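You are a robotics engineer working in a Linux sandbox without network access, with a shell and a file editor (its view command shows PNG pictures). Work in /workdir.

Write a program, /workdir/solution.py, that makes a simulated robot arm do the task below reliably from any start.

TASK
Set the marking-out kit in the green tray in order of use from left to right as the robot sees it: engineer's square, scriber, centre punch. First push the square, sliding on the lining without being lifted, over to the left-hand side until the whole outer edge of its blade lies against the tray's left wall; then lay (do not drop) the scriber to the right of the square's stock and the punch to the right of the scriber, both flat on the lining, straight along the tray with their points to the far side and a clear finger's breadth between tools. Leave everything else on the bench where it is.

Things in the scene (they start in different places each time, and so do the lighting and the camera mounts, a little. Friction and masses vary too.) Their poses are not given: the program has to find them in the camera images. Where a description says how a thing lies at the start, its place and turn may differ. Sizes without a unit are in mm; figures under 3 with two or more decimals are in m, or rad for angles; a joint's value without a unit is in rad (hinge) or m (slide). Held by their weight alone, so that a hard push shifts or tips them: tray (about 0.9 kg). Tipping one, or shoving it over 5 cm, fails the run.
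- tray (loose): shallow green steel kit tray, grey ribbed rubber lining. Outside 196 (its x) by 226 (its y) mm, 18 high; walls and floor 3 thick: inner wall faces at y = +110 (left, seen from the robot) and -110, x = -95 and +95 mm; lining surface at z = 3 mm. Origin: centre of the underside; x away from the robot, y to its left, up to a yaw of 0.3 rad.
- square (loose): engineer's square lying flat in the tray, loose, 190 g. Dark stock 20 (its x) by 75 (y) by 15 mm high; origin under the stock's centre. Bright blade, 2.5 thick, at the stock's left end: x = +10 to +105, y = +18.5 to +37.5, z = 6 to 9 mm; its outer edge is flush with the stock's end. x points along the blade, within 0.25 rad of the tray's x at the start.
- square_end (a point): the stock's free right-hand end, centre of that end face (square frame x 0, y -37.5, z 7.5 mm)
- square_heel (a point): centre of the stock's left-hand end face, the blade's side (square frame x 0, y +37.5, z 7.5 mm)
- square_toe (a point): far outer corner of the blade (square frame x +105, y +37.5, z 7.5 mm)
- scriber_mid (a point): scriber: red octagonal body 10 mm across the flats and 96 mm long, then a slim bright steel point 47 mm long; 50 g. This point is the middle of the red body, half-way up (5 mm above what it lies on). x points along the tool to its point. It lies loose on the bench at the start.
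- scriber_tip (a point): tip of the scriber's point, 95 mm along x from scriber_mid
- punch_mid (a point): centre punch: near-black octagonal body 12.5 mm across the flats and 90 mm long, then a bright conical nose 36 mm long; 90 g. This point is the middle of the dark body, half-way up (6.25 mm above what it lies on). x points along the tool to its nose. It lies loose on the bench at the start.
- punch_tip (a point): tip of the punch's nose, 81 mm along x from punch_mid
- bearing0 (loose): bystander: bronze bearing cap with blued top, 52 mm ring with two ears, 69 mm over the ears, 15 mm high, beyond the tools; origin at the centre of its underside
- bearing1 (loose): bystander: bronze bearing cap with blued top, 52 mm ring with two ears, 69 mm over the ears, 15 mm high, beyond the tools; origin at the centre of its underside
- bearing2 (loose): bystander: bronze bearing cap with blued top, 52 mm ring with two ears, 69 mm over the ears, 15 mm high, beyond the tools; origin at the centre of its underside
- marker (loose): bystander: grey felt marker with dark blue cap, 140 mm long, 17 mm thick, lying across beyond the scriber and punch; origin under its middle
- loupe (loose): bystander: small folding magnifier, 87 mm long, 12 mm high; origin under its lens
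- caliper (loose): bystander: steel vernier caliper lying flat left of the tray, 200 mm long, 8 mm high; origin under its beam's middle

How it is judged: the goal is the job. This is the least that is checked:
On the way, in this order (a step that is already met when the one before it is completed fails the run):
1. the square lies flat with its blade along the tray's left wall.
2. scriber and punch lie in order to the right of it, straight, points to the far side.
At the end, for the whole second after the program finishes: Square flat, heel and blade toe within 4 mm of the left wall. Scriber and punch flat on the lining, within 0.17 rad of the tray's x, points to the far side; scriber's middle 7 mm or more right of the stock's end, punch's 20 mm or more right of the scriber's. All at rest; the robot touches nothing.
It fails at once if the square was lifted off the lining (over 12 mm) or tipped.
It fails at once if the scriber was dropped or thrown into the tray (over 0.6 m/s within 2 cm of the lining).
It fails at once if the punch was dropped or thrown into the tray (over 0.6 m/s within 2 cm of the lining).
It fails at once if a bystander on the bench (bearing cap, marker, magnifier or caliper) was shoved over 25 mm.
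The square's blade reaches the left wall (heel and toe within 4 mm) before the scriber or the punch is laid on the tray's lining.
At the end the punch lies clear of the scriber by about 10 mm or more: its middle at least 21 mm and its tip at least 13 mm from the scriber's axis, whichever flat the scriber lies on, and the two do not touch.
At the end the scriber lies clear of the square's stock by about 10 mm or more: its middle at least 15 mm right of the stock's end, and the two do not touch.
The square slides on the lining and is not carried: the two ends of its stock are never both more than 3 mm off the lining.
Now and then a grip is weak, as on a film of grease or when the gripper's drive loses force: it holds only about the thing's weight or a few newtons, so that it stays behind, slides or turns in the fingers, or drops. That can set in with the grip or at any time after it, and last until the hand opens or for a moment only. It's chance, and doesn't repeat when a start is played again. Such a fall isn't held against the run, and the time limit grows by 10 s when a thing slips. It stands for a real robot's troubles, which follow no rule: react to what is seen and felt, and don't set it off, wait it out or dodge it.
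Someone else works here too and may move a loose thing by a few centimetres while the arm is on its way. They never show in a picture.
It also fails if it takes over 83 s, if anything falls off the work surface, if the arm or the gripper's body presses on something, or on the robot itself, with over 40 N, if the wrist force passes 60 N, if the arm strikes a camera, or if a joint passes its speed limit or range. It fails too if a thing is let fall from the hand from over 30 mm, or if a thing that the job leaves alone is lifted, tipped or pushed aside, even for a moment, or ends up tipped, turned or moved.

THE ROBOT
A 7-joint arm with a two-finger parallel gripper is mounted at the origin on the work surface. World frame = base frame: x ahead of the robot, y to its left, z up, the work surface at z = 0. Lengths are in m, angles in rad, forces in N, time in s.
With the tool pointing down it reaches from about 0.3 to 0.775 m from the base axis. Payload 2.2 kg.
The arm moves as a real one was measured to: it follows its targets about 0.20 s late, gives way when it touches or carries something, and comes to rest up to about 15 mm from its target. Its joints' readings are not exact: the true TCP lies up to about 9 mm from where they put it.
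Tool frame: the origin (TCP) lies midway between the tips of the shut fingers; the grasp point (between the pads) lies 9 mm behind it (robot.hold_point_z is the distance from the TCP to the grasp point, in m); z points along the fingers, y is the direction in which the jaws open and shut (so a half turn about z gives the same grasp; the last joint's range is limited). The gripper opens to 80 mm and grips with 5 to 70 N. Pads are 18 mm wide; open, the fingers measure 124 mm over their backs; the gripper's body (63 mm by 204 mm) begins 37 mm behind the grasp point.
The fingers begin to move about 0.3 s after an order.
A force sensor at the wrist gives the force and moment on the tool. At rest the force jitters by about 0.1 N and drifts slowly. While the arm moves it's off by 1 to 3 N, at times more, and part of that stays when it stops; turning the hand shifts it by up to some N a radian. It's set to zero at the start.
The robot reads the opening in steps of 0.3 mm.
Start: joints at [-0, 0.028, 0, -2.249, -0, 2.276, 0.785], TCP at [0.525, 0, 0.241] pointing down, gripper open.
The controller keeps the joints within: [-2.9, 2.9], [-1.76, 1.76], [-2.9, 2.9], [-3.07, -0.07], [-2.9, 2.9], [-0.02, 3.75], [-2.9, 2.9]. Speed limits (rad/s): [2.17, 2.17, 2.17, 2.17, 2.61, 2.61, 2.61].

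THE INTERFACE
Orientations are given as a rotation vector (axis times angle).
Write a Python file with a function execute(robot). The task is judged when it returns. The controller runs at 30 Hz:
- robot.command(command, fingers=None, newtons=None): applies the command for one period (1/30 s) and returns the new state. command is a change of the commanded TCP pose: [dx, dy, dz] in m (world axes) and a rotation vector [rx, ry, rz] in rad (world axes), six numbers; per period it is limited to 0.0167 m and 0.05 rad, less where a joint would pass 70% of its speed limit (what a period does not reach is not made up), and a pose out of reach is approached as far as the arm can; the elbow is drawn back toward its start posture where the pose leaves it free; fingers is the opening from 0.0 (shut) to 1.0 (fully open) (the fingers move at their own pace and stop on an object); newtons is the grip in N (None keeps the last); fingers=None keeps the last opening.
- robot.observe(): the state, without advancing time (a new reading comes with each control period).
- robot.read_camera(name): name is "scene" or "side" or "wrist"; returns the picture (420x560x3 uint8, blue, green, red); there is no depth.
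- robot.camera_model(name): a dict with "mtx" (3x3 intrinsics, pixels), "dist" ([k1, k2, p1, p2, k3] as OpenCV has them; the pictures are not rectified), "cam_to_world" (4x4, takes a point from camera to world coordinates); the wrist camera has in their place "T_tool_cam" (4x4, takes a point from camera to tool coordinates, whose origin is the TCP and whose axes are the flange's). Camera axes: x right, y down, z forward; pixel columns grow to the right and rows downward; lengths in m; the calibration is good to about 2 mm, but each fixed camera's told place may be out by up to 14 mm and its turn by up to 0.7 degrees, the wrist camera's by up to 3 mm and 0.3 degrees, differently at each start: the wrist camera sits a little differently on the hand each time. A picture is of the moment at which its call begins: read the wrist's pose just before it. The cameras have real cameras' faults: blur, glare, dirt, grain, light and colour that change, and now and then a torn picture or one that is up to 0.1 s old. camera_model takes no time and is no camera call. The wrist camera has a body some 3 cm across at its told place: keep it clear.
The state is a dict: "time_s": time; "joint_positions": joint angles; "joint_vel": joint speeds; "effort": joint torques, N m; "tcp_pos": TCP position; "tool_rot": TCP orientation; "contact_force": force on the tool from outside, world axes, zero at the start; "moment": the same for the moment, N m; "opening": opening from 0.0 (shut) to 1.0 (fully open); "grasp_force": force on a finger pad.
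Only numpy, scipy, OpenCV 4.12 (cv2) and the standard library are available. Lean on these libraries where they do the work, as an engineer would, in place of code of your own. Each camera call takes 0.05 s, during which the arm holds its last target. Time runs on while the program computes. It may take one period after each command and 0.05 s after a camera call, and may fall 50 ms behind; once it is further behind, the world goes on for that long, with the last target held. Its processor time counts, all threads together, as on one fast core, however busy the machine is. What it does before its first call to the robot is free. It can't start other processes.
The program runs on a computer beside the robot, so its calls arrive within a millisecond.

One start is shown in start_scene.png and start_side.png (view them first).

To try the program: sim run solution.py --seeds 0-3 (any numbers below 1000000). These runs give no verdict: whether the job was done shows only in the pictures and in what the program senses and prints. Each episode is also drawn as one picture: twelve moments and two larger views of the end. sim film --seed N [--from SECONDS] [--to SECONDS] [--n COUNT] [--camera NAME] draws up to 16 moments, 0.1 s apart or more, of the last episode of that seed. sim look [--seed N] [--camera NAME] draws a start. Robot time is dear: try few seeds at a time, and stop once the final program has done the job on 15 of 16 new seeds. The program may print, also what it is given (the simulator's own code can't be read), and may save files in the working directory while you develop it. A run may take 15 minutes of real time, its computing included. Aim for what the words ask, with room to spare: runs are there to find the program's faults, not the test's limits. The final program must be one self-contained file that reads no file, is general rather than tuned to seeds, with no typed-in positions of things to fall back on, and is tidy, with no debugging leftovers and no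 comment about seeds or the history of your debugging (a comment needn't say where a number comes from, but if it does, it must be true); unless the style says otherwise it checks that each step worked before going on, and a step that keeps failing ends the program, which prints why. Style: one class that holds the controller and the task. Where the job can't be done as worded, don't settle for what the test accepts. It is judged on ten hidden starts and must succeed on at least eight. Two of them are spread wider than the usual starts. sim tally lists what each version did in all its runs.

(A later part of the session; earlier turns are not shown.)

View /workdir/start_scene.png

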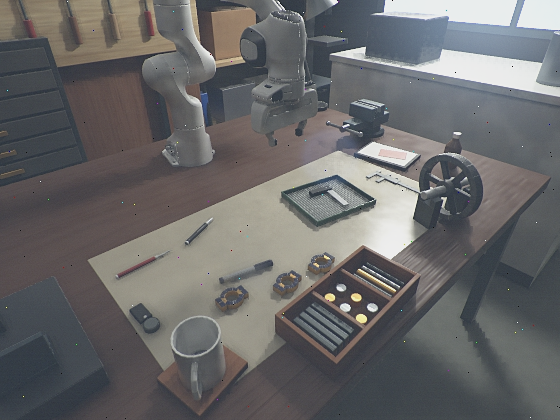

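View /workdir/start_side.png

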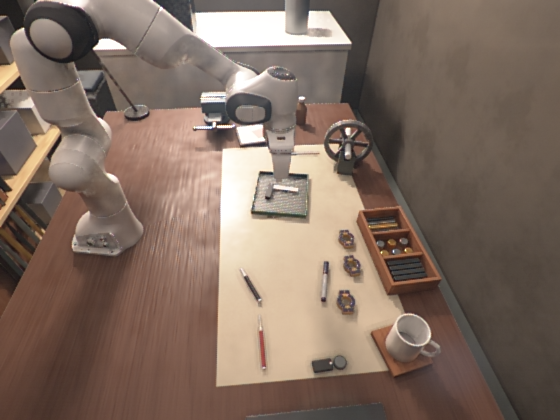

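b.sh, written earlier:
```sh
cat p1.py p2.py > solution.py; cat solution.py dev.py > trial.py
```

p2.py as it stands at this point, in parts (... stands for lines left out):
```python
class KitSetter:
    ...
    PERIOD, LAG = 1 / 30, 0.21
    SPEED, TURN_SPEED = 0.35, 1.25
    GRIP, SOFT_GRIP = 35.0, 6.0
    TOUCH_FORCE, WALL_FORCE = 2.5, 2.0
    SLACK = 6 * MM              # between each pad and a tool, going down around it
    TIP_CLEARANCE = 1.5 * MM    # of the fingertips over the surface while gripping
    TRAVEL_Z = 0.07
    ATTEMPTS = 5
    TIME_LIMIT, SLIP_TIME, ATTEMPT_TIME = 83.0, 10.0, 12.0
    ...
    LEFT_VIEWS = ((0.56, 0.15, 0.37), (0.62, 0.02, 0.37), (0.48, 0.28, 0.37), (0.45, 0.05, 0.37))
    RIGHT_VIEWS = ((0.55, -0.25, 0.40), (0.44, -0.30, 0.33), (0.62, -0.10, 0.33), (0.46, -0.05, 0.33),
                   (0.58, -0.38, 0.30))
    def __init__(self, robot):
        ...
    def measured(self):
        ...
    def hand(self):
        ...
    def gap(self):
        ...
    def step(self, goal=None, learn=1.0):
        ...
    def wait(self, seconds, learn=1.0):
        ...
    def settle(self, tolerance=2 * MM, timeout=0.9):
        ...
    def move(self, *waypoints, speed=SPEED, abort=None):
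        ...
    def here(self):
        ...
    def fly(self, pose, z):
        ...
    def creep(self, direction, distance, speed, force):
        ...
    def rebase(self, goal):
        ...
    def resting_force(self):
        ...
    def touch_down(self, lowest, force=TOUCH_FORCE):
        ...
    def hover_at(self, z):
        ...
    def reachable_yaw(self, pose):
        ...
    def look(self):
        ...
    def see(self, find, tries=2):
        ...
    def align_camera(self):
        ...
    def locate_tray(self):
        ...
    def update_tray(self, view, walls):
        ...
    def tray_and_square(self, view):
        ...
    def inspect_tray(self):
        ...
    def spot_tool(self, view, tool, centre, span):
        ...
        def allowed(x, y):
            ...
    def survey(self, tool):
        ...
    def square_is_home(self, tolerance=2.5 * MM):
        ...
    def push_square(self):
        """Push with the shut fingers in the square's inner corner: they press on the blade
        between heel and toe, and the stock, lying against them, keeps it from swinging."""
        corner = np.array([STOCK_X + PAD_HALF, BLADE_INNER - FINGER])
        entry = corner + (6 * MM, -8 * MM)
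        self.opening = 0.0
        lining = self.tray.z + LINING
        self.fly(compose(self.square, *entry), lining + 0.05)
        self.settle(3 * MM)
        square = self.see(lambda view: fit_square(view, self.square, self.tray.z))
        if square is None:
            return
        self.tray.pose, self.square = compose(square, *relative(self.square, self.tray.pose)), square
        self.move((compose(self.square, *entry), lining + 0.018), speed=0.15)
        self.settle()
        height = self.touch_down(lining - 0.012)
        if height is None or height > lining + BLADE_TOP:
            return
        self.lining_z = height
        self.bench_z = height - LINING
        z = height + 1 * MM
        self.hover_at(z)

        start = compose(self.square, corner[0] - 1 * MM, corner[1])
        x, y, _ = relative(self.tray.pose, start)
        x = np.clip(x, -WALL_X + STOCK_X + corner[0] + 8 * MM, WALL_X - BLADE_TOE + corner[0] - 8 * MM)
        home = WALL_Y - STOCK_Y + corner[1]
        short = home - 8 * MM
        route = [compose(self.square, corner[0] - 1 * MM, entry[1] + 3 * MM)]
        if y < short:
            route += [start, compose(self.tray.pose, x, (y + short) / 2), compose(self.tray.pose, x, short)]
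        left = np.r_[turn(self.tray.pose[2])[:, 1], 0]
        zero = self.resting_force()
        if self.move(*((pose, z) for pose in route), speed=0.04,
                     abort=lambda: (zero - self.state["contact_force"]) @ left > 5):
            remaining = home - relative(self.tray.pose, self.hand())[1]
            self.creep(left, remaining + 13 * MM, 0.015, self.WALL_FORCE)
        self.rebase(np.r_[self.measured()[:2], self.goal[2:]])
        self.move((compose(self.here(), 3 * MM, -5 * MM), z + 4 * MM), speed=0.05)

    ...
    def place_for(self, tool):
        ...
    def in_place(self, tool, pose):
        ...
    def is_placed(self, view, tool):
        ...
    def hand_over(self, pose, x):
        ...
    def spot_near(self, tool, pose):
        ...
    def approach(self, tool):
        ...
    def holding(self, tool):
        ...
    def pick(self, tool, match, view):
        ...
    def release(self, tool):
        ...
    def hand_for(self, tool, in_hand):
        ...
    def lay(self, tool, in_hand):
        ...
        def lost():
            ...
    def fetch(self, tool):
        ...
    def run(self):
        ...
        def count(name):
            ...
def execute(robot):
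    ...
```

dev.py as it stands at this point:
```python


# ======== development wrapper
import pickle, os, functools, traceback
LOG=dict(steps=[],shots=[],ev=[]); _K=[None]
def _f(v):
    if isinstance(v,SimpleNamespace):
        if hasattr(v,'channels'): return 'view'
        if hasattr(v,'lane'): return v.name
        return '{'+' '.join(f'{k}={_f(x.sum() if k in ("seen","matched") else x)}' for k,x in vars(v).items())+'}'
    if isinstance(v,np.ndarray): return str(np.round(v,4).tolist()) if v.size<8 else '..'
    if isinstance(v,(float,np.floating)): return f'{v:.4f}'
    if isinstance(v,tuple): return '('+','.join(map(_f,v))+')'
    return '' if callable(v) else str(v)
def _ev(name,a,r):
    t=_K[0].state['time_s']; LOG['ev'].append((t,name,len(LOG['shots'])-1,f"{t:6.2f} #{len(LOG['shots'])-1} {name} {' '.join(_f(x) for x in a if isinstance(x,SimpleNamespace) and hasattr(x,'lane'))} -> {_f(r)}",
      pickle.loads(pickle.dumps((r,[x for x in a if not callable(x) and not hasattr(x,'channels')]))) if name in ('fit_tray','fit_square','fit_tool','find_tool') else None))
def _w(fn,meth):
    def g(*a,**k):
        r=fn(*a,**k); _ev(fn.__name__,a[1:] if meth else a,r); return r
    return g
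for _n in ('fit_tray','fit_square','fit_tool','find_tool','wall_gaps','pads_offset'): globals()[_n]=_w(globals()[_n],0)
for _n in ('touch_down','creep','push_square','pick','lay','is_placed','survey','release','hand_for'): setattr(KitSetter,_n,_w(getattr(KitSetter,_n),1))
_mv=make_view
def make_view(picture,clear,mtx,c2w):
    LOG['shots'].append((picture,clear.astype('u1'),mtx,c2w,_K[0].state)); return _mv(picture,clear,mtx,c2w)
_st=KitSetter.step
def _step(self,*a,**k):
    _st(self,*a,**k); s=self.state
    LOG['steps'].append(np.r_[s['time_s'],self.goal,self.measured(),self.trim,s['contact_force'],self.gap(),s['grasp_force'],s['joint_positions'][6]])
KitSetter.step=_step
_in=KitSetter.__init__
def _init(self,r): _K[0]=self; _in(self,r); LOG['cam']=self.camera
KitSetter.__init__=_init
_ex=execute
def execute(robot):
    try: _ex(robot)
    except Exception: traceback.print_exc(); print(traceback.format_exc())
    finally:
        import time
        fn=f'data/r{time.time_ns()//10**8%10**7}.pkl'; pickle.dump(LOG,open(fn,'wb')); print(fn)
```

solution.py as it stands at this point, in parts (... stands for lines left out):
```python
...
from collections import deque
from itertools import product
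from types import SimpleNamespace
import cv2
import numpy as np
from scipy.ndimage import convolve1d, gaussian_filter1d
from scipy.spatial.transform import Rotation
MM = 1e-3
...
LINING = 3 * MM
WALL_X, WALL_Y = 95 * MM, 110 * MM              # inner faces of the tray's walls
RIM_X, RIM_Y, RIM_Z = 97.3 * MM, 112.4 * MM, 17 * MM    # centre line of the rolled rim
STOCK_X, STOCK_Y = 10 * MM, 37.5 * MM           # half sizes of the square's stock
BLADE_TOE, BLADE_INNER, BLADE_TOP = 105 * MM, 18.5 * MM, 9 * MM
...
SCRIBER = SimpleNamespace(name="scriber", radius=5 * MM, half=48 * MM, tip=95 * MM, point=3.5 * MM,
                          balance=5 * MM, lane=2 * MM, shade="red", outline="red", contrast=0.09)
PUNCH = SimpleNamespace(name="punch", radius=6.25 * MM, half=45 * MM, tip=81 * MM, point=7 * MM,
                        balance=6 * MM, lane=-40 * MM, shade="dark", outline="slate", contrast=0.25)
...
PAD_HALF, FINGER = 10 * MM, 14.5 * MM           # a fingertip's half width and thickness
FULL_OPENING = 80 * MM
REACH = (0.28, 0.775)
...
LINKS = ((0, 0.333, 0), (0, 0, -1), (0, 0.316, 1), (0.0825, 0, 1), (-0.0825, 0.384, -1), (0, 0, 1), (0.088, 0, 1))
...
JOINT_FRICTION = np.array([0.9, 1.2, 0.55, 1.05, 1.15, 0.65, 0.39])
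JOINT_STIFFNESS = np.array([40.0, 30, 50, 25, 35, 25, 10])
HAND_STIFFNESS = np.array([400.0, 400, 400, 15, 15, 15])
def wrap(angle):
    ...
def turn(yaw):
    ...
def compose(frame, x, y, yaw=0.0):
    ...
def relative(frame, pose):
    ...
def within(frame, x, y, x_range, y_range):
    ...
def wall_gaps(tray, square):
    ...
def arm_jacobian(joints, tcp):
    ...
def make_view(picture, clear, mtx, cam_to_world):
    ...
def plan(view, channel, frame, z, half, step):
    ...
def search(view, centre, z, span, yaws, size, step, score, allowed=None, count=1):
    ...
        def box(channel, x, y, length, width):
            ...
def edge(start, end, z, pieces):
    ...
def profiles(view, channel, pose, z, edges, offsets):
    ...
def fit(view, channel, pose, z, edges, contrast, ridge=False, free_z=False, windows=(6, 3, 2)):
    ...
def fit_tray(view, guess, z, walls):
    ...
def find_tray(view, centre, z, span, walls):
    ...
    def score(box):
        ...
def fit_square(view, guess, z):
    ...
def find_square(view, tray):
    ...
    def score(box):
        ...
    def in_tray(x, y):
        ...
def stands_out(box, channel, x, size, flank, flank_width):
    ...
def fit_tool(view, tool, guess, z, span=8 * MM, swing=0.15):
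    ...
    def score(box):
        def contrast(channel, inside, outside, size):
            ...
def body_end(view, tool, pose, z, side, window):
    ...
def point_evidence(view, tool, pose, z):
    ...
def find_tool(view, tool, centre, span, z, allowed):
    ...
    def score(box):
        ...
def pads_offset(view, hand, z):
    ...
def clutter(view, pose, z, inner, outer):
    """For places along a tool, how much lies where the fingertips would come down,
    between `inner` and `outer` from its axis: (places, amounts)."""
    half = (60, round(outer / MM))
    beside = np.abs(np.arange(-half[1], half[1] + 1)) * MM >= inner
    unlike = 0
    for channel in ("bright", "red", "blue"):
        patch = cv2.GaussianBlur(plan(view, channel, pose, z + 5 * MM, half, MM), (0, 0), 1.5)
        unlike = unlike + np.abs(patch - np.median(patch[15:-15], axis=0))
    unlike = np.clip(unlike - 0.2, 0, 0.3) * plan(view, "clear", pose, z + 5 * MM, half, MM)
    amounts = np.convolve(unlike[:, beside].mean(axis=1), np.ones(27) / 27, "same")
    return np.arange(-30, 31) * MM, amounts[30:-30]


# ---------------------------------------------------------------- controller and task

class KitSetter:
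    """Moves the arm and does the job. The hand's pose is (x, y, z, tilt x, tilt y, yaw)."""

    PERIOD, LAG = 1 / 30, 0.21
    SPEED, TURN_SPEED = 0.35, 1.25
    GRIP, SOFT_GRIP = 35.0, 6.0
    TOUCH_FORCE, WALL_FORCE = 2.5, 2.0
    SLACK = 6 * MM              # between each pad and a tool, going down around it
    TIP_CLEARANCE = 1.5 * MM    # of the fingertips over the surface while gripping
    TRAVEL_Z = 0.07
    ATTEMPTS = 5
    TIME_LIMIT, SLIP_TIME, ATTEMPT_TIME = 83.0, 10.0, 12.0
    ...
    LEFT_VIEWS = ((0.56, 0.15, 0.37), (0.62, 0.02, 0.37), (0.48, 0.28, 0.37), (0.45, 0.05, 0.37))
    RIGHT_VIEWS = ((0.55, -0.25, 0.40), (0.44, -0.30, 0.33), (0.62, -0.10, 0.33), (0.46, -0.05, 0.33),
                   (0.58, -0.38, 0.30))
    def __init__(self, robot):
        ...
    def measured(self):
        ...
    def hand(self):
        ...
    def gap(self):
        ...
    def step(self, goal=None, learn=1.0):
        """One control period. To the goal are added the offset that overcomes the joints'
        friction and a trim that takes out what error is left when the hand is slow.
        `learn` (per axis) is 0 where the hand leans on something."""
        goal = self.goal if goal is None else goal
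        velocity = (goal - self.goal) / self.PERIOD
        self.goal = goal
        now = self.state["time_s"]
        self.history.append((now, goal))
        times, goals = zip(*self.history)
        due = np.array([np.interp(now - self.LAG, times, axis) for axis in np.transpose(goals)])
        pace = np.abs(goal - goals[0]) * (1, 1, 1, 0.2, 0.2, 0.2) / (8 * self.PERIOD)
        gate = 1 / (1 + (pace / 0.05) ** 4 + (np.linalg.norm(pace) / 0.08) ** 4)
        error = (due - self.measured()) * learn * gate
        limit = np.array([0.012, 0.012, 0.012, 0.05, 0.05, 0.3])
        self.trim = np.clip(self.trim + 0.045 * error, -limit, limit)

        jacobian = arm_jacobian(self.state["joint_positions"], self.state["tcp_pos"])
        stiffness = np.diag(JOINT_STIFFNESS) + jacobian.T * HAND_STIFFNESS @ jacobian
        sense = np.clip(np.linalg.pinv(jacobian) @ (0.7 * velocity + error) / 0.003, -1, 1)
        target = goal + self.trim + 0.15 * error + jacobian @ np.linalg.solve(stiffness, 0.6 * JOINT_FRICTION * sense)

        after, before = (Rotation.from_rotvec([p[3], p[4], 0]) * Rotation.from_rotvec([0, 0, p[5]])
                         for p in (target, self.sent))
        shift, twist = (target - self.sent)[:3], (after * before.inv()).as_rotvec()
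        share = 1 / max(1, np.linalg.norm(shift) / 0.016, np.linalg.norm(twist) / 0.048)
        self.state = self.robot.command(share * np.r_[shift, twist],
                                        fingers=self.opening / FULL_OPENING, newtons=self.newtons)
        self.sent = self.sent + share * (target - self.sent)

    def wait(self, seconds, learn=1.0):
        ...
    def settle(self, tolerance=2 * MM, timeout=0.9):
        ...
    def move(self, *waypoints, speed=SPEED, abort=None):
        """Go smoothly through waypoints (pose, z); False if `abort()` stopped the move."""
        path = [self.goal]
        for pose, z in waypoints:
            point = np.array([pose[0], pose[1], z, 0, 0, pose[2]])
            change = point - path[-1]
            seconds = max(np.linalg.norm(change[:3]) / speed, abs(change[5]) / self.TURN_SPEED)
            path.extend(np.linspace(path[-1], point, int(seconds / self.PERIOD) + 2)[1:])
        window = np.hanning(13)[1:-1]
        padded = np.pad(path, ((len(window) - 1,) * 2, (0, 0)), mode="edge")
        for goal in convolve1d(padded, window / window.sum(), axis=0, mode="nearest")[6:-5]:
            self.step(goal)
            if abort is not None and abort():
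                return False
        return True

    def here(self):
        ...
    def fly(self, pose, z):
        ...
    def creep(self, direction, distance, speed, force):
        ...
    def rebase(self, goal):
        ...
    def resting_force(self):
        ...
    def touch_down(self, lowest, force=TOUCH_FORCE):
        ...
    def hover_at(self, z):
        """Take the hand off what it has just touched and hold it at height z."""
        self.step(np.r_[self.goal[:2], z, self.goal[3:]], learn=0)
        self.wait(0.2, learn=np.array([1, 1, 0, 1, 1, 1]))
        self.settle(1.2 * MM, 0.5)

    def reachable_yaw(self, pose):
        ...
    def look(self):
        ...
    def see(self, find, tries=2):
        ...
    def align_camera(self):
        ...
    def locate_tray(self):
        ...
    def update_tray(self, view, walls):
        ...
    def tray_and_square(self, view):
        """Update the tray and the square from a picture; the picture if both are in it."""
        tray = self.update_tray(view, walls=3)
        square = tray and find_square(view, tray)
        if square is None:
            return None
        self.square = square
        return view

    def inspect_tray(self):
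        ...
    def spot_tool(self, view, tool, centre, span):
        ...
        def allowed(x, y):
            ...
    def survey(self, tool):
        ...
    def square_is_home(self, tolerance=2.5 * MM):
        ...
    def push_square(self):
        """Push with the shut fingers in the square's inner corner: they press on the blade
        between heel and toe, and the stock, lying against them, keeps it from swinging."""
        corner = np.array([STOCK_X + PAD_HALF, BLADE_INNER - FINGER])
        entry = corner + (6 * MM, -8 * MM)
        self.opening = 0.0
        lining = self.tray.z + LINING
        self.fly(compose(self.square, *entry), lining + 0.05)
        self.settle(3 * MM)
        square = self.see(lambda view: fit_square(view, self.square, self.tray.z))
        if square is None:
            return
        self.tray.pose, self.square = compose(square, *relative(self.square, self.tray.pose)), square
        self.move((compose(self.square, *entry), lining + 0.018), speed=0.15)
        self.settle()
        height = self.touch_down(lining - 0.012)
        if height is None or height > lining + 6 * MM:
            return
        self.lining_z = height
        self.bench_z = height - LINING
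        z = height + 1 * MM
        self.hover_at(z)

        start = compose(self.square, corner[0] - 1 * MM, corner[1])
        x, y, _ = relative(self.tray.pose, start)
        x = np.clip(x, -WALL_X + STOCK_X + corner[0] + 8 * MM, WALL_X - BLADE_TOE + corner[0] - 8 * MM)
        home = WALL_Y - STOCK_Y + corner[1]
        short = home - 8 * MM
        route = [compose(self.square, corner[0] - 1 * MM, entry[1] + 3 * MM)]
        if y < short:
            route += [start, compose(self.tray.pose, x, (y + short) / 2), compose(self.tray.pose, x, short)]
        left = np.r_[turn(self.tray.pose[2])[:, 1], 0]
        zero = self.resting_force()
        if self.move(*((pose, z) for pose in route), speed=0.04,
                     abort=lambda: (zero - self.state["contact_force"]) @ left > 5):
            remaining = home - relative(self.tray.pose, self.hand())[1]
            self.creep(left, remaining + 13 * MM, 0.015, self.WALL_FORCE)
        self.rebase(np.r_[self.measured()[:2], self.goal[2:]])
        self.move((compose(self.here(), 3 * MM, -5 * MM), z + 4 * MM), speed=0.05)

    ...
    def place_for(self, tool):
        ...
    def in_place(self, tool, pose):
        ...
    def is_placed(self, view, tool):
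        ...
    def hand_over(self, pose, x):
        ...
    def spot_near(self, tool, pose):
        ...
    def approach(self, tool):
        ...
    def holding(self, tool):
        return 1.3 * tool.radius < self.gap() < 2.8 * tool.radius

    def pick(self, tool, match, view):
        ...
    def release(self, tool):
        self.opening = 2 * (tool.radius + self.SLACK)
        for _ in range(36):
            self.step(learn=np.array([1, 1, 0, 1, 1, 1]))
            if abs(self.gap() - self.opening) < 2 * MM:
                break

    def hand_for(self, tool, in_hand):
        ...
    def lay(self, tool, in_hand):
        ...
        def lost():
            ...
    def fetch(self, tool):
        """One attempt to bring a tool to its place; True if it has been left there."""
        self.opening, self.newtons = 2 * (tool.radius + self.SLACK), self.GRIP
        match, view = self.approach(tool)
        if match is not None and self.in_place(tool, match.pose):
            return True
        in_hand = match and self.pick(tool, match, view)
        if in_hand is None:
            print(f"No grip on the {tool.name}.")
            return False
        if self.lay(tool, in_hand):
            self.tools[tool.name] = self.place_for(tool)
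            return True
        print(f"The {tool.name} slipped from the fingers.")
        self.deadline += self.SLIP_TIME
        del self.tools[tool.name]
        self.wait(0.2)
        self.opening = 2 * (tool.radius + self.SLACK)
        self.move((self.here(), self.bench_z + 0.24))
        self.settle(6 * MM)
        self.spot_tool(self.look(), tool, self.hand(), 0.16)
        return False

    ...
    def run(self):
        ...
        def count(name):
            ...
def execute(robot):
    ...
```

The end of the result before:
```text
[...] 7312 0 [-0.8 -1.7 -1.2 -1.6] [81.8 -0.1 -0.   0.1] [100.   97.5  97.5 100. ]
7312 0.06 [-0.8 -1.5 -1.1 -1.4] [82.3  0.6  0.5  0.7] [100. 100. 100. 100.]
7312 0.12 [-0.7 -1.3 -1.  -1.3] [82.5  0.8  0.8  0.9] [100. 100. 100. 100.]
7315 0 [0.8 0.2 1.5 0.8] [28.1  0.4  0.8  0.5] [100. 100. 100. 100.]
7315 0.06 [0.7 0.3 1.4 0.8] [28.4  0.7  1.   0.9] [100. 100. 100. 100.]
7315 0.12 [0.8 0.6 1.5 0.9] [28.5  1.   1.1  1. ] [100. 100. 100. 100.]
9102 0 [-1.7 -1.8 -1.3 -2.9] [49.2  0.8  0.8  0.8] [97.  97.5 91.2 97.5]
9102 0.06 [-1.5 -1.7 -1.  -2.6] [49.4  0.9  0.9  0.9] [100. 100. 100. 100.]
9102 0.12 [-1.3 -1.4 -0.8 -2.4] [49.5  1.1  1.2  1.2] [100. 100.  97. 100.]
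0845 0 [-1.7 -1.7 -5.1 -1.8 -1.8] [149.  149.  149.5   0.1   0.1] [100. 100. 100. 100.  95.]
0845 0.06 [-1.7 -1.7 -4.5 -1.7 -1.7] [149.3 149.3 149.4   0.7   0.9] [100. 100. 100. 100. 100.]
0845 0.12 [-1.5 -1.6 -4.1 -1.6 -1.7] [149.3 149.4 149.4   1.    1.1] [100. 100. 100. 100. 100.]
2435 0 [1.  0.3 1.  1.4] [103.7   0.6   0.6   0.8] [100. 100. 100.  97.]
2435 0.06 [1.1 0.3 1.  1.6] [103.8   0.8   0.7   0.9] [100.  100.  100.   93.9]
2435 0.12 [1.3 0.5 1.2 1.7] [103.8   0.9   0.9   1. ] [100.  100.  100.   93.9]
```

```bash
cd /workdir; python3 - <<'E'
s=open('p2.py').read()
s=s.replace("[0.012, 0.012, 0.012, 0.05, 0.05, 0.3]","[0.025, 0.025, 0.015, 0.05, 0.05, 0.3]")
s=s.replace('''            seconds = max(np.linalg.norm(change[:3]) / speed, abs(change[5]) / self.TURN_SPEED)
''','''            wrist_turn = change[5] - np.arctan2(point[1], point[0]) + np.arctan2(path[-1][1], path[-1][0])
            seconds = max(np.linalg.norm(change[:3]) / speed, abs(change[5]) / self.TURN_SPEED,
                          abs(wrist_turn) / self.WRIST_SPEED)
''').replace("SPEED, TURN_SPEED = 0.35, 1.25","SPEED, TURN_SPEED, WRIST_SPEED = 0.35, 1.25, 1.45")
s=s.replace("1.3 * tool.radius < self.gap() < 2.8 * tool.radius","1.5 * tool.radius < self.gap() < 2.4 * tool.radius")
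s=s.replace('''        if square is None:
            return
        self.tray.pose''','''        if square is None:
            print("The square is not where it was.")
            return
        self.tray.pose''').replace('''lining + BLADE_TOP:
            return
''','''lining + BLADE_TOP:
            print("The fingers did not find the lining beside the square.")
            return
''')
s=s.replace('''        self.tray.pose, self.square =''','''        # The joints' errors change with the pose, so the tray is taken relative to this closer view.
        self.tray.pose, self.square =''')
s=s.replace('''        self.opening = 2 * (tool.radius + self.SLACK)
        for _ in range(36):
            self.step(learn=np.array([1, 1, 0, 1, 1, 1]))''','''        self.opening = 2 * (tool.radius + self.SLACK)
        for _ in range(36):
            self.step(learn=self.ALL_BUT_Z)''').replace("learn=np.array([1, 1, 0, 1, 1, 1])","learn=self.ALL_BUT_Z").replace("    ATTEMPTS = 5\n","    ALL_BUT_Z = np.array([1, 1, 0, 1, 1, 1])\n    ATTEMPTS = 5\n")
open('p2.py','w').write(s)
s=open('dev.py').read()
s=s.replace('''_f(x.sum() if k in ("seen","matched") else x)''','''_f(x.sum() if k=="seen" else x)''')
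open('dev.py','w').write(s)
E
sh b.sh; cat solution.py; awk 'length>120' solution.py
```

```text
"""Set out the marking-out kit in its tray: square, scriber, centre punch.

Everything is found with the wrist camera: a coarse search over top-down plans of
the picture, then a least-squares fit of the thing's known edges. Heights are found
by touch. A pose is (x, y, yaw) on the bench; units are m, rad, N and s.
"""
from collections import deque
from itertools import product
from types import SimpleNamespace

import cv2
import numpy as np
from scipy.ndimage import convolve1d, gaussian_filter1d
from scipy.spatial.transform import Rotation

MM = 1e-3

# The things
LINING = 3 * MM
WALL_X, WALL_Y = 95 * MM, 110 * MM              # inner faces of the tray's walls
RIM_X, RIM_Y, RIM_Z = 97.3 * MM, 112.4 * MM, 17 * MM    # centre line of the rolled rim
STOCK_X, STOCK_Y = 10 * MM, 37.5 * MM           # half sizes of the square's stock
BLADE_TOE, BLADE_INNER, BLADE_TOP = 105 * MM, 18.5 * MM, 9 * MM
# half: half the body's length; point: width of the steel point half-way along it;
# balance: centre of mass ahead of the body's middle; lane: the tool's y in the tray;
# shade, outline: picture channels that show the body and its sides; contrast: the least at its ends
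SCRIBER = SimpleNamespace(name="scriber", radius=5 * MM, half=48 * MM, tip=95 * MM, point=3.5 * MM,
                          balance=5 * MM, lane=2 * MM, shade="red", outline="red", contrast=0.09)
PUNCH = SimpleNamespace(name="punch", radius=6.25 * MM, half=45 * MM, tip=81 * MM, point=7 * MM,
                        balance=6 * MM, lane=-40 * MM, shade="dark", outline="slate", contrast=0.25)

# The robot
PAD_HALF, FINGER = 10 * MM, 14.5 * MM           # a fingertip's half width and thickness
FULL_OPENING = 80 * MM
REACH = (0.28, 0.775)
# Per joint: modified Denavit-Hartenberg a, d and twist (in quarter turns)
LINKS = ((0, 0.333, 0), (0, 0, -1), (0, 0.316, 1), (0.0825, 0, 1), (-0.0825, 0.384, -1), (0, 0, 1), (0.088, 0, 1))
# A rough model of the servo: dry friction and stiffness of the joints, stiffness at the hand
JOINT_FRICTION = np.array([0.9, 1.2, 0.55, 1.05, 1.15, 0.65, 0.39])
JOINT_STIFFNESS = np.array([40.0, 30, 50, 25, 35, 25, 10])
HAND_STIFFNESS = np.array([400.0, 400, 400, 15, 15, 15])


# ---------------------------------------------------------------- geometry

def wrap(angle):
    return (angle + np.pi) % (2 * np.pi) - np.pi


def turn(yaw):
    return np.array([[np.cos(yaw), -np.sin(yaw)], [np.sin(yaw), np.cos(yaw)]])


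def compose(frame, x, y, yaw=0.0):
    """World pose of the pose (x, y, yaw) given in `frame`."""
    return np.r_[frame[:2] + turn(frame[2]) @ (x, y), frame[2] + yaw]


def relative(frame, pose):
    """The world `pose` as seen in `frame`."""
    return np.r_[turn(-frame[2]) @ (pose[:2] - frame[:2]), wrap(pose[2] - frame[2])]


def within(frame, x, y, x_range, y_range):
    """Whether the world points (x, y) lie in a rectangle given in `frame`."""
    (a, b), (c, d) = turn(-frame[2]).tolist()
    x, y = x - float(frame[0]), y - float(frame[1])
    u, v = a * x + b * y, c * x + d * y
    return (x_range[0] < u) & (u < x_range[1]) & (y_range[0] < v) & (v < y_range[1])


def wall_gaps(tray, square):
    """Distances of the square's heel and toe from the tray's left wall."""
    return np.array([WALL_Y - relative(tray, compose(square, x, STOCK_Y))[1] for x in (0, BLADE_TOE)])


def arm_jacobian(joints, tcp):
    frame, frames = np.eye(4), []
    for (a, d, twist), angle in zip(LINKS, joints):
        ct, st, c, s = 1 - abs(twist), twist, np.cos(angle), np.sin(angle)
        frame = frame @ [[c, -s, 0, a], [s * ct, c * ct, -st, -d * st], [s * st, c * st, ct, d * ct], [0, 0, 0, 1]]
        frames.append(frame[:3])
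    axes, origins = np.array(frames)[:, :, 2], np.array(frames)[:, :, 3]
    return np.c_[np.cross(axes, tcp - origins), axes].T


# ---------------------------------------------------------------- vision

def make_view(picture, clear, mtx, cam_to_world):
    """Split a rectified picture into channels that depend little on the light."""
    bgr = cv2.GaussianBlur(picture.astype(np.float32), (0, 0), 0.7)
    typical = np.percentile(bgr[:300:6, ::6].reshape(-1, 3), 75, axis=0)
    blue, green, red = (c / max(float(t), 1.0) for c, t in zip(cv2.split(bgr), typical))
    log_blue, log_green, log_red = (cv2.log(c + 0.1) for c in (blue, green, red))
    channels = dict(bright=log_red, dark=-log_red, red=log_red - log_green, blue=log_blue - log_green,
                    green=green - 0.7 * red - 0.3 * blue, clear=clear,
                    slate=3 * (log_blue - log_green) - log_red)   # dark steel is bluer than a shadow
    return SimpleNamespace(channels=channels, eye=cam_to_world[:3, 3],
                           projection=mtx @ np.linalg.inv(cam_to_world)[:3])


def plan(view, channel, frame, z, half, step):
    """Top-down plan of a channel at height z, reaching `half` = (x, y) cells of size
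    `step` to each side of `frame`. Rows run along the frame's x, columns along its y."""
    axes = turn(frame[2]) * step
    corner = frame[:2] - axes @ half
    to_world = np.array([[axes[0, 1], axes[0, 0], corner[0]],
                         [axes[1, 1], axes[1, 0], corner[1]], [0, 0, z], [0, 0, 1]])
    border = cv2.BORDER_CONSTANT if channel == "clear" else cv2.BORDER_REPLICATE
    return cv2.warpPerspective(view.channels[channel], view.projection @ to_world,
                               (2 * half[1] + 1, 2 * half[0] + 1), borderMode=border,
                               flags=cv2.INTER_LINEAR | cv2.WARP_INVERSE_MAP)


def search(view, centre, z, span, yaws, size, step, score, allowed=None, count=1):
    """The `count` best distinct (score, pose) within `span` of `centre`, best first,
    for a thing of half extent `size`.

    score(box) rates all places at once; box(channel, x, y, length, width) is the mean
    of a channel over a rectangle centred at (x, y) in the thing's frame.
    allowed(x, y) masks the places in world coordinates."""
    n = int(span / step)
    half = tuple(n + int(s / step) + 2 for s in size)
    cells = np.arange(-n, n + 1, dtype=np.float32) * step
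    peaks = []
    for yaw in yaws:
        frame, plans, means = np.r_[centre[:2], yaw], {}, {}

        def box(channel, x, y, length, width):
            kernel = (2 * int(width / step / 2) + 1, 2 * int(length / step / 2) + 1)
            if channel not in plans:
                plans[channel] = plan(view, channel, frame, z, half, step)
            if (channel, kernel) not in means:
                means[channel, kernel] = cv2.blur(plans[channel], kernel)
            i, j = half[0] + round(x / step), half[1] + round(y / step)
            return means[channel, kernel][i - n:i + n + 1, j - n:j + n + 1]

        scores = score(box)
        if allowed is not None:
            x, y = (float(c) + float(a) * cells[:, None] + float(b) * cells
                    for c, (a, b) in zip(centre, turn(yaw)))
            scores = np.where(allowed(x, y), scores, -np.inf)
        for _ in range(count):
            i, j = np.unravel_index(np.argmax(scores), scores.shape)
            peaks.append((float(scores[i, j]), compose(frame, cells[i], cells[j])))
            scores[max(i - 15, 0):i + 16, max(j - 6, 0):j + 7] = -np.inf
    best = []
    for value, pose in sorted(peaks, key=lambda peak: -peak[0]):
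        if len(best) < count and all(np.hypot(*(pose - other)[:2]) > 20 * MM for _, other in best):
            best.append((value, pose))
    return best


def edge(start, end, z, pieces):
    """A straight edge as rows (x0, y0, x1, y1, z); the thing lies to its left."""
    knots = np.linspace(start, end, pieces + 1)
    return np.c_[knots[:-1], knots[1:], np.full(pieces, z)]


def profiles(view, channel, pose, z, edges, offsets):
    """A channel's mean profile across each edge, outward, and which edges are in sight."""
    start, end = (pose[:2] + edges[:, k:k + 2] @ turn(pose[2]).T for k in (0, 2))
    normal = (end - start)[:, ::-1] * (1, -1)
    normal /= np.linalg.norm(normal, axis=1, keepdims=True)
    along = np.linspace(start, end, 12, axis=1)
    xy = along[:, :, None] + normal[:, None, None] * offsets[:, None]
    p = view.projection
    uvw = xy @ p[:, :2].T + (edges[:, 4] + z)[:, None, None, None] * p[:, 2] + p[:, 3]
    uv = (uvw[..., :2] / uvw[..., 2:]).astype(np.float32).reshape(-1, len(offsets), 2)
    values, clear = (cv2.remap(view.channels[c], uv, None, cv2.INTER_LINEAR).reshape(xy.shape[:3])
                     for c in (channel, "clear"))
    return values.mean(axis=1), clear.min(axis=(1, 2)) > 0.5, (start + end) / 2, normal


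def fit(view, channel, pose, z, edges, contrast, windows, ridge=False, free_z=False):
    """Refine a pose so that the edges fall on steps (or ridges) of a channel.

    Returns the pose, the height, and per edge whether it is in sight and its misfit."""
    pose, pitch = np.array(pose, float), 0.25 * MM
    for window in np.array(windows) * MM:
        offsets = np.arange(-window - 3 * MM, window + 3.1 * MM, pitch)
        values, seen, middle, normal = profiles(view, channel, pose, z, edges, offsets)
        if ridge:
            response = gaussian_filter1d(values, 3) - gaussian_filter1d(values, 10)
        else:
            response = -7.5 * gaussian_filter1d(values, 3, order=1)
        response[:, np.abs(offsets) > window] = -np.inf
        shift, strength = offsets[response.argmax(axis=1)], response.max(axis=1)
        found = seen & (strength > contrast)
        arm = middle - pose[:2]
        parallax = ((middle - view.eye[:2]) * normal).sum(axis=1) / (view.eye[2] - z - edges[:, 4])
        jacobian = np.c_[normal, (arm[:, 0] * normal[:, 1] - arm[:, 1] * normal[:, 0]) / 0.05,
                         parallax * free_z]
        weight = found * 1.0
        for scale in (3 * MM, 2 * MM, 1 * MM, 0.7 * MM, 0.7 * MM):
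            change = np.linalg.solve(jacobian.T * weight @ jacobian + np.diag([0.01, 0.01, 0.01, 0.3]),
                                     jacobian.T * weight @ shift)
            residual = shift - jacobian @ change
            weight = found / (1 + (residual / scale) ** 2)
        pose += change[:3] / (1, 1, 0.05)
        z += change[3]
    return SimpleNamespace(pose=pose, z=z, seen=seen, misfit=np.where(found, np.abs(residual), np.inf))


def fit_tray(view, guess, z, walls):
    """The tray's pose and apparent height from the green rim of at least `walls` walls, or None."""
    corners = np.array([(1, -1), (1, 1), (-1, 1), (-1, -1), (1, -1)]) * (RIM_X, RIM_Y)
    edges = np.vstack([edge(a, b, RIM_Z, 10) for a, b in zip(corners, corners[1:])])
    result = fit(view, "green", guess, z, edges, 0.008, ridge=True, free_z=True, windows=(8, 4, 2))
    matched = result.misfit < 1.5 * MM
    found = matched.reshape(4, -1).sum(axis=1) >= 3
    fixed = found.sum() >= walls and found[::2].any() and found[1::2].any()
    return result if fixed and matched.sum() > 0.5 * result.seen.sum() else None


def find_tray(view, centre, z, span, walls):
    green = cv2.GaussianBlur(view.channels["green"], (0, 0), 1.0)
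    ridges = cv2.morphologyEx(green, cv2.MORPH_TOPHAT, np.ones((15, 15), np.uint8))
    view.channels["rim"] = np.minimum(ridges, 0.15) * view.channels["clear"]
    view.channels["rim"][[0, -1]] = view.channels["rim"][:, [0, -1]] = 0

    def score(box):
        return sum(box("rim", s * RIM_X, 0, 8 * MM, 2 * RIM_Y) + box("rim", 0, s * RIM_Y, 2 * RIM_X, 8 * MM)
                   for s in (-1, 1))

    [(_, pose)] = search(view, centre, z + RIM_Z, span, np.arange(-0.6, 0.61, 0.04), (RIM_X, RIM_Y),
                         3 * MM, score)
    return fit_tray(view, pose, z, walls)


def fit_square(view, guess, z):
    """The square's pose from its bright blade, or None. The blade's outer edge is left
    out, as the wall's shadow may lie on it."""
    y = (BLADE_INNER + STOCK_Y) / 2 + 3 * MM
    a, b, c, d = (STOCK_X, BLADE_INNER), (BLADE_TOE, BLADE_INNER), (BLADE_TOE, y), (STOCK_X, y)
    edges = np.vstack([edge(a, b, BLADE_TOP, 10), edge(b, c, BLADE_TOP, 2), edge(d, a, BLADE_TOP, 2)])
    result = fit(view, "bright", guess, z + LINING, edges, 0.08, windows=(7, 3, 2))
    side, ends = (result.misfit[:10] < 1.2 * MM).sum(), (result.misfit[10:] < 3 * MM).sum()
    return result.pose if side >= max(4, 0.65 * result.seen[:10].sum()) and ends else None


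def find_square(view, tray):
    length, width = BLADE_TOE - STOCK_X, STOCK_Y - BLADE_INNER

    def score(box):
        total = 0
        for x in (-length / 3, 0, length / 3):
            core = box("bright", x, 0, length / 3, width - 4 * MM)
            left, right = (core - box("bright", x, s * (width / 2 + 2.5 * MM), length / 3, 3 * MM) for s in (1, -1))
            total = total + np.minimum(left, right) + 0.25 * (left + right)
        for s in (-1, 1):
            inside, outside = (box("bright", s * (length / 2 + d), 0, 4 * MM, width - 4 * MM) for d in (-3 * MM, 3 * MM))
            total = total + 0.5 * np.minimum(inside - outside, 0.5)
        return total

    def in_tray(x, y):
        return within(tray.pose, x, y, (-33 * MM, 57 * MM), (-50 * MM, 106 * MM))

    [(_, blade)] = search(view, compose(tray.pose, 12 * MM, 28 * MM), tray.z + LINING + BLADE_TOP, 95 * MM,
                          tray.pose[2] + np.arange(-0.6, 0.61, 0.05), (length / 2 + 6 * MM, width),
                          1.5 * MM, score, in_tray)
    return fit_square(view, compose(blade, -STOCK_X - length / 2, -BLADE_INNER - width / 2), tray.z)


def stands_out(box, channel, x, size, flank, flank_width):
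    """How much a bar on the axis exceeds what lies on both sides of it."""
    core = box(channel, x, 0, *size)
    left, right = (core - box(channel, x, y, size[0], flank_width) for y in (flank, -flank))
    return 0.5 * np.minimum(left, right) + 0.25 * (left + right)


def fit_tool(view, tool, guess, z, span=8 * MM, swing=0.15):
    """Refine the pose of a tool lying on height z from the outline of its body and the
    steel at both ends; None if neither end of the body shows."""
    h, r = tool.half, tool.radius

    def score(box):
        def contrast(channel, inside, outside, size):
            seen = box("clear", *outside, *size)
            return (box(channel, *inside, *size) - box(channel, *outside, *size)) * seen

        total, points = 0, []
        for s in (-1, 1):
            for x in np.array([-0.75, -0.25, 0.25, 0.75]) * h:
                side = contrast(tool.outline, (x, s * (r - MM)), (x, s * (r + 1.5 * MM)), (h / 2, 2 * MM))
                total += np.minimum(side, 0.4) / 5
            cap = s * (h + 2 * MM)
            total += 0.7 * contrast(tool.shade, (s * (h - 2 * MM), 0), (cap, 0), (3 * MM, 1.4 * r))
            total += 0.6 * stands_out(box, "bright", cap, (3 * MM, 1.2 * r), r + MM, 4 * MM)
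            points.append(stands_out(box, "bright", s * (h + 19 * MM), (16 * MM, tool.point), r + MM, 4 * MM))
        return total + 0.6 * np.maximum(*points)

    pose = guess
    for reach, yaws in ((span, np.arange(-swing, swing + 0.01, 0.03)), (2 * MM, np.linspace(-0.02, 0.02, 5))):
< truncated lines 295-572 >
...z, back in
                                ((2 * MM, 18 * MM), (-18 * MM, 19 * MM), (-45 * MM, 32 * MM))
                                for x, y in product((-13 * MM, 13 * MM), (-2.5 * MM, back))]) @ to_pixels.T
            cv2.fillConvexPoly(clear, cv2.convexHull(np.int32(corners[:, :2] / corners[:, 2:])), 0)
        return make_view(picture, clear, self.camera["mtx"], tool_to_world @ self.mount)

    def see(self, find, tries=2):
        """What `find` makes of a picture; takes another if it makes nothing of the first."""
        for _ in range(tries):
            result = find(self.look())
            if result is not None:
                return result
            self.wait(0.1)
        return None

    def align_camera(self):
        """Correct the camera's sideways place on the hand from its view of the shut fingers."""
        if self.gap() < 1 * MM:
            offsets = [pads_offset(self.look(), self.hand(), self.measured()[2]) for _ in range(3)]
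            self.mount[1, 3] += np.median(offsets)

    def locate_tray(self):
        for x, y, z in self.LEFT_VIEWS:
            self.fly((x, y, 0.0), z)
            self.settle(6 * MM)
            self.tray = self.see(lambda view: find_tray(view, (x - 0.02, y), 0.0, 0.22, walls=3))
            if self.tray is not None:
                return
        raise RuntimeError("the tray is nowhere to be seen")

    def update_tray(self, view, walls):
        pose, z = self.tray.pose, self.tray.z
        tray = fit_tray(view, pose, z, walls) or find_tray(view, pose, z, 0.07, walls)
        self.tray = tray or self.tray
        return tray

    def tray_and_square(self, view):
        """Update the tray and the square from a picture; the picture if both are in it."""
        tray = self.update_tray(view, walls=3)
        square = tray and find_square(view, tray)
        if square is None:
            return None
        self.square = square
        return view

    def inspect_tray(self):
        """Look into the tray from above; returns the picture."""
        for x, y, z in ((0.0, 0.03, 0.22), (0.02, -0.01, 0.28), (-0.02, 0.07, 0.25)):
            self.fly(compose(self.tray.pose, x, y), z)
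            self.settle(3 * MM)
            view = self.see(self.tray_and_square)
            if view is not None:
                return view
        raise RuntimeError("the tray and the square cannot be made out")

    def spot_tool(self, view, tool, centre, span):
        """Search a picture for a tool, and remember where it is."""
        def allowed(x, y):
            reach = np.hypot(x, y)
            mask = (REACH[0] < reach) & (reach < REACH[1])
            if tool is PUNCH:   # the stock and the shadows of blade, wall and scriber are dark bars too
                mask &= ~within(self.square, x, y, (-0.08, 0.115), (-0.005, 0.05))
                mask &= ~within(self.square, x, y, (-0.025, 0.025), (-0.05, 0.05))
                if SCRIBER.name in self.tools:
                    mask &= ~within(self.tools[SCRIBER.name], x, y, (-0.06, 0.06), (-0.009, 0.009))
            return mask

        inside = within(self.tray.pose, *centre[:2], (-WALL_X, WALL_X), (-WALL_Y, WALL_Y))
        match = find_tool(view, tool, centre, span, self.tray.z + LINING if inside else self.bench_z, allowed)
        if match is not None:
            self.tools[tool.name] = match.pose
        return match

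    def survey(self, tool):
        """Search the bench from high up for a tool."""
        for _ in range(len(self.survey_views)):
            x, y, z = self.survey_views[0]
            self.survey_views.rotate(-1)
            self.fly((x, y, 0.0), z)
            self.settle(6 * MM)
            view, centre = self.look(), np.array([x - 0.03, y])
            for each in (SCRIBER, PUNCH):
                if each.name not in self.tools:
                    self.spot_tool(view, each, centre, 0.24)
            if tool.name in self.tools:
                return
        raise RuntimeError(f"the {tool.name} is nowhere to be seen")

    # ------------------------------------------------------------ the square

    def square_is_home(self, tolerance=2.5 * MM):
        return wall_gaps(self.tray.pose, self.square).max() < tolerance

    def push_square(self):
        """Push with the shut fingers in the square's inner corner: they press on the blade
        between heel and toe, and the stock, lying against them, keeps it from swinging."""
        corner = np.array([STOCK_X + PAD_HALF, BLADE_INNER - FINGER])
        entry = corner + (6 * MM, -8 * MM)
        self.opening = 0.0
        lining = self.tray.z + LINING
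        self.fly(compose(self.square, *entry), lining + 0.05)
        self.settle(3 * MM)
        square = self.see(lambda view: fit_square(view, self.square, self.tray.z))
        if square is None:
            print("The square is not where it was.")
            return
        # The joints' errors change with the pose, so the tray is taken relative to this closer view.
        self.tray.pose, self.square = compose(square, *relative(self.square, self.tray.pose)), square
        self.move((compose(self.square, *entry), lining + 0.018), speed=0.15)
        self.settle()
        height = self.touch_down(lining - 0.012)
        if height is None or height > lining + BLADE_TOP:
            print("The fingers did not find the lining beside the square.")
            return
        self.lining_z = height
        self.bench_z = height - LINING
        z = height + 1 * MM
        self.hover_at(z)

        start = compose(self.square, corner[0] - 1 * MM, corner[1])
        x, y, _ = relative(self.tray.pose, start)
        x = np.clip(x, -WALL_X + STOCK_X + corner[0] + 8 * MM, WALL_X - BLADE_TOE + corner[0] - 8 * MM)
        home = WALL_Y - STOCK_Y + corner[1]
        short = home - 8 * MM
        route = [compose(self.square, corner[0] - 1 * MM, entry[1] + 3 * MM)]
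        if y < short:
            route += [start, compose(self.tray.pose, x, (y + short) / 2), compose(self.tray.pose, x, short)]
        left = np.r_[turn(self.tray.pose[2])[:, 1], 0]
        zero = self.resting_force()
        if self.move(*((pose, z) for pose in route), speed=0.04,
                     abort=lambda: (zero - self.state["contact_force"]) @ left > 5):
            remaining = home - relative(self.tray.pose, self.hand())[1]
            self.creep(left, remaining + 13 * MM, 0.015, self.WALL_FORCE)
        self.rebase(np.r_[self.measured()[:2], self.goal[2:]])
        self.move((compose(self.here(), 3 * MM, -5 * MM), z + 4 * MM), speed=0.05)

    # ------------------------------------------------------------ the scriber and the punch

    def place_for(self, tool):
        return compose(self.tray.pose, -(tool.tip - tool.half - 4 * MM) / 2, tool.lane)

    def in_place(self, tool, pose):
        x, y, yaw = relative(self.place_for(tool), pose)
        return abs(x) < 18 * MM and abs(y) < 8 * MM and abs(yaw) < 0.1

    def is_placed(self, view, tool):
        """Whether the picture shows the tool in its lane, straight and point away."""
        match = self.spot_tool(view, tool, self.place_for(tool), 0.04)
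        return match is not None and self.in_place(tool, match.pose)

    def hand_over(self, pose, x):
        """Hand pose at x along a tool, the camera on its point's side if the wrist allows."""
        spot = compose(pose, x, 0)
        yaw = self.reachable_yaw(spot)
        if yaw is None:
            yaw = self.reachable_yaw(spot + (0, 0, np.pi))
        return np.r_[spot[:2], yaw]

    def spot_near(self, tool, pose):
        """Look for a tool around a pose, then farther out; the match and its picture."""
        for span in (0.03, 0.10):
            view = self.look()
            match = self.spot_tool(view, tool, pose, span)
            if match is not None:
                break
        return match, view

    def approach(self, tool):
        """Bring the hand above a tool and in line with it; the match and its picture."""
        for _ in range(3):
            if tool.name not in self.tools:
                self.survey(tool)
            expected = self.tools.pop(tool.name)
            above = self.hand_over(expected, tool.balance)
            for aside, z in ((0.0, 0.15), (0.03, 0.24)):
                self.fly(compose(above, 0, aside), self.bench_z + z)
                self.settle(4 * MM)
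                match, view = self.spot_near(tool, expected)
                if match is not None:
                    x, y, yaw = relative(expected, match.pose)
                    if np.hypot(x, y) < 0.025 and abs(yaw) < 0.3:
                        return match, view
                    break
        return None, None

    def holding(self, tool):
        return 1.5 * tool.radius < self.gap() < 2.4 * tool.radius

    def pick(self, tool, match, view):
        """Grip a tool across its body, near its balance point where the fingers have room;
        the tool's pose in the hand, or None."""
        places, amounts = clutter(view, match.pose, match.z, self.opening / 2 - 2 * MM,
                                  self.opening / 2 + FINGER + 3 * MM)
        for spot in self.blocked:
            x, y, _ = relative(match.pose, spot)
            amounts += np.hypot(places - x, y) < 2 * PAD_HALF
        along = places[np.argmin(amounts + 0.3 * np.abs(places - tool.balance))]
        grasp = self.hand_over(match.pose, along)
        in_hand = relative(grasp, match.pose)

        self.move((grasp, match.z + 0.04), speed=0.25)
        self.settle(2.5 * MM)
        match = self.see(lambda view: fit_tool(view, tool, match.pose, match.z, swing=0.0))
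        if match is None:
            return None
        grasp = np.r_[compose(match.pose, along, 0)[:2], grasp[2] + wrap(match.pose[2] - in_hand[2] - grasp[2])]
        self.move((grasp, match.z + 0.017), speed=0.12)
        self.settle()
        height = self.touch_down(match.z - 0.015)
        if height is None or height > match.z + 8 * MM:
            self.blocked.append(grasp)
            return None
        self.opening = 0.0
        self.hover_at(height + self.TIP_CLEARANCE)
        for _ in range(45):
            before = self.gap()
            self.step()
            if self.state["grasp_force"] > 0.5 * self.GRIP and abs(self.gap() - before) < 0.1 * MM:
                break
        self.wait(0.1)
        if self.holding(tool):
            return in_hand
        self.release(tool)
        return None

    def release(self, tool):
        self.opening = 2 * (tool.radius + self.SLACK)
        for _ in range(36):
            self.step(learn=self.ALL_BUT_Z)
            if abs(self.gap() - self.opening) < 2 * MM:
                break

    def hand_for(self, tool, in_hand):
        """Hand pose that puts the held tool in its place."""
        pose = compose(self.place_for(tool), *relative(in_hand, np.zeros(3)))
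        return np.r_[pose[:2], np.pi / 2 + wrap(pose[2] - np.pi / 2)]

    def lay(self, tool, in_hand):
        """Carry the gripped tool to the tray and lay it down; False if it was lost."""
        def lost():
            return self.gap() < 2.5 * MM

        above = self.hand_for(tool, in_hand)
        lookout = np.r_[compose(above, 0.025, 0)[:2], above[2]]
        if not self.move((self.here(), self.bench_z + self.TRAVEL_Z), (lookout, self.bench_z + 0.1),
                         speed=0.28, abort=lost):
            return False
        self.settle(4 * MM)
        view = self.look()
        self.update_tray(view, walls=2)
        side = 1 if abs(in_hand[2]) < np.pi / 2 else -1
        end = body_end(view, tool, compose(self.hand(), *in_hand), self.measured()[2] - self.TIP_CLEARANCE,
                       side, 15 * MM)
        seen = end is not None and end[1] > 1.5 * tool.contrast
        if seen:
            in_hand = in_hand + (end[0], 0, 0)
        # A tool whose end is not where it was gripped may hang down: go gently.
        speed = 0.2 if seen and abs(end[0]) < 7 * MM else 0.06
        if not self.move((self.hand_for(tool, in_hand), self.lining_z + 0.012), speed=speed, abort=lost):
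            return False
        self.settle()
        resting = self.lining_z + self.TIP_CLEARANCE
        height = self.touch_down(resting - 8 * MM)
        if height is not None and height > resting + 3 * MM:
            # One end touched first: let the tool swing level between the pads.
            self.newtons = self.SOFT_GRIP
            self.wait(0.4, learn=0)
            self.touch_down(resting, force=8.0)
        self.wait(0.1, learn=0)
        self.release(tool)
        return True

    def fetch(self, tool):
        """One attempt to bring a tool to its place; True if it has been left there."""
        self.opening, self.newtons = 2 * (tool.radius + self.SLACK), self.GRIP
        match, view = self.approach(tool)
        if match is not None and self.in_place(tool, match.pose):
            return True
        in_hand = match and self.pick(tool, match, view)
        if in_hand is None:
            print(f"No grip on the {tool.name}.")
            return False
        if self.lay(tool, in_hand):
            self.tools[tool.name] = self.place_for(tool)
            return True
        print(f"The {tool.name} slipped from the fingers.")
        self.deadline += self.SLIP_TIME
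        del self.tools[tool.name]
        self.wait(0.2)
        self.opening = 2 * (tool.radius + self.SLACK)
        self.move((self.here(), self.bench_z + 0.24))
        self.settle(6 * MM)
        self.spot_tool(self.look(), tool, self.hand(), 0.16)
        return False

    # ------------------------------------------------------------ the job

    def run(self):
        """Look into the tray, do the first thing that is not yet right, and look again."""
        self.opening = 0.0
        self.locate_tray()
        self.align_camera()
        tries = dict(square=0, scriber=0, punch=0)

        def count(name):
            tries[name] += 1
            if tries[name] > self.ATTEMPTS:
                raise RuntimeError(f"the {name} is not in its place after {self.ATTEMPTS} attempts")
            if self.state["time_s"] > self.deadline - self.ATTEMPT_TIME:
                raise RuntimeError(f"no time is left to put the {name} right")

        while True:
            view = self.inspect_tray()
            if self.lining_z is None or not self.square_is_home():
                count("square")
                self.push_square()
                continue
            tool = next((each for each in (SCRIBER, PUNCH) if not self.is_placed(view, each)), None)
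            if tool is None:
                return
            count(tool.name)
            while not self.fetch(tool):
                count(tool.name)


def execute(robot):
    cv2.setNumThreads(1)
    try:
        KitSetter(robot).run()
        print("The kit is set out.")
    except RuntimeError as reason:
        print(f"Stopped: {reason}.")
            inside, outside = (box("bright", s * (length / 2 + d), 0, 4 * MM, width - 4 * MM) for d in (-3 * MM, 3 * MM))
```

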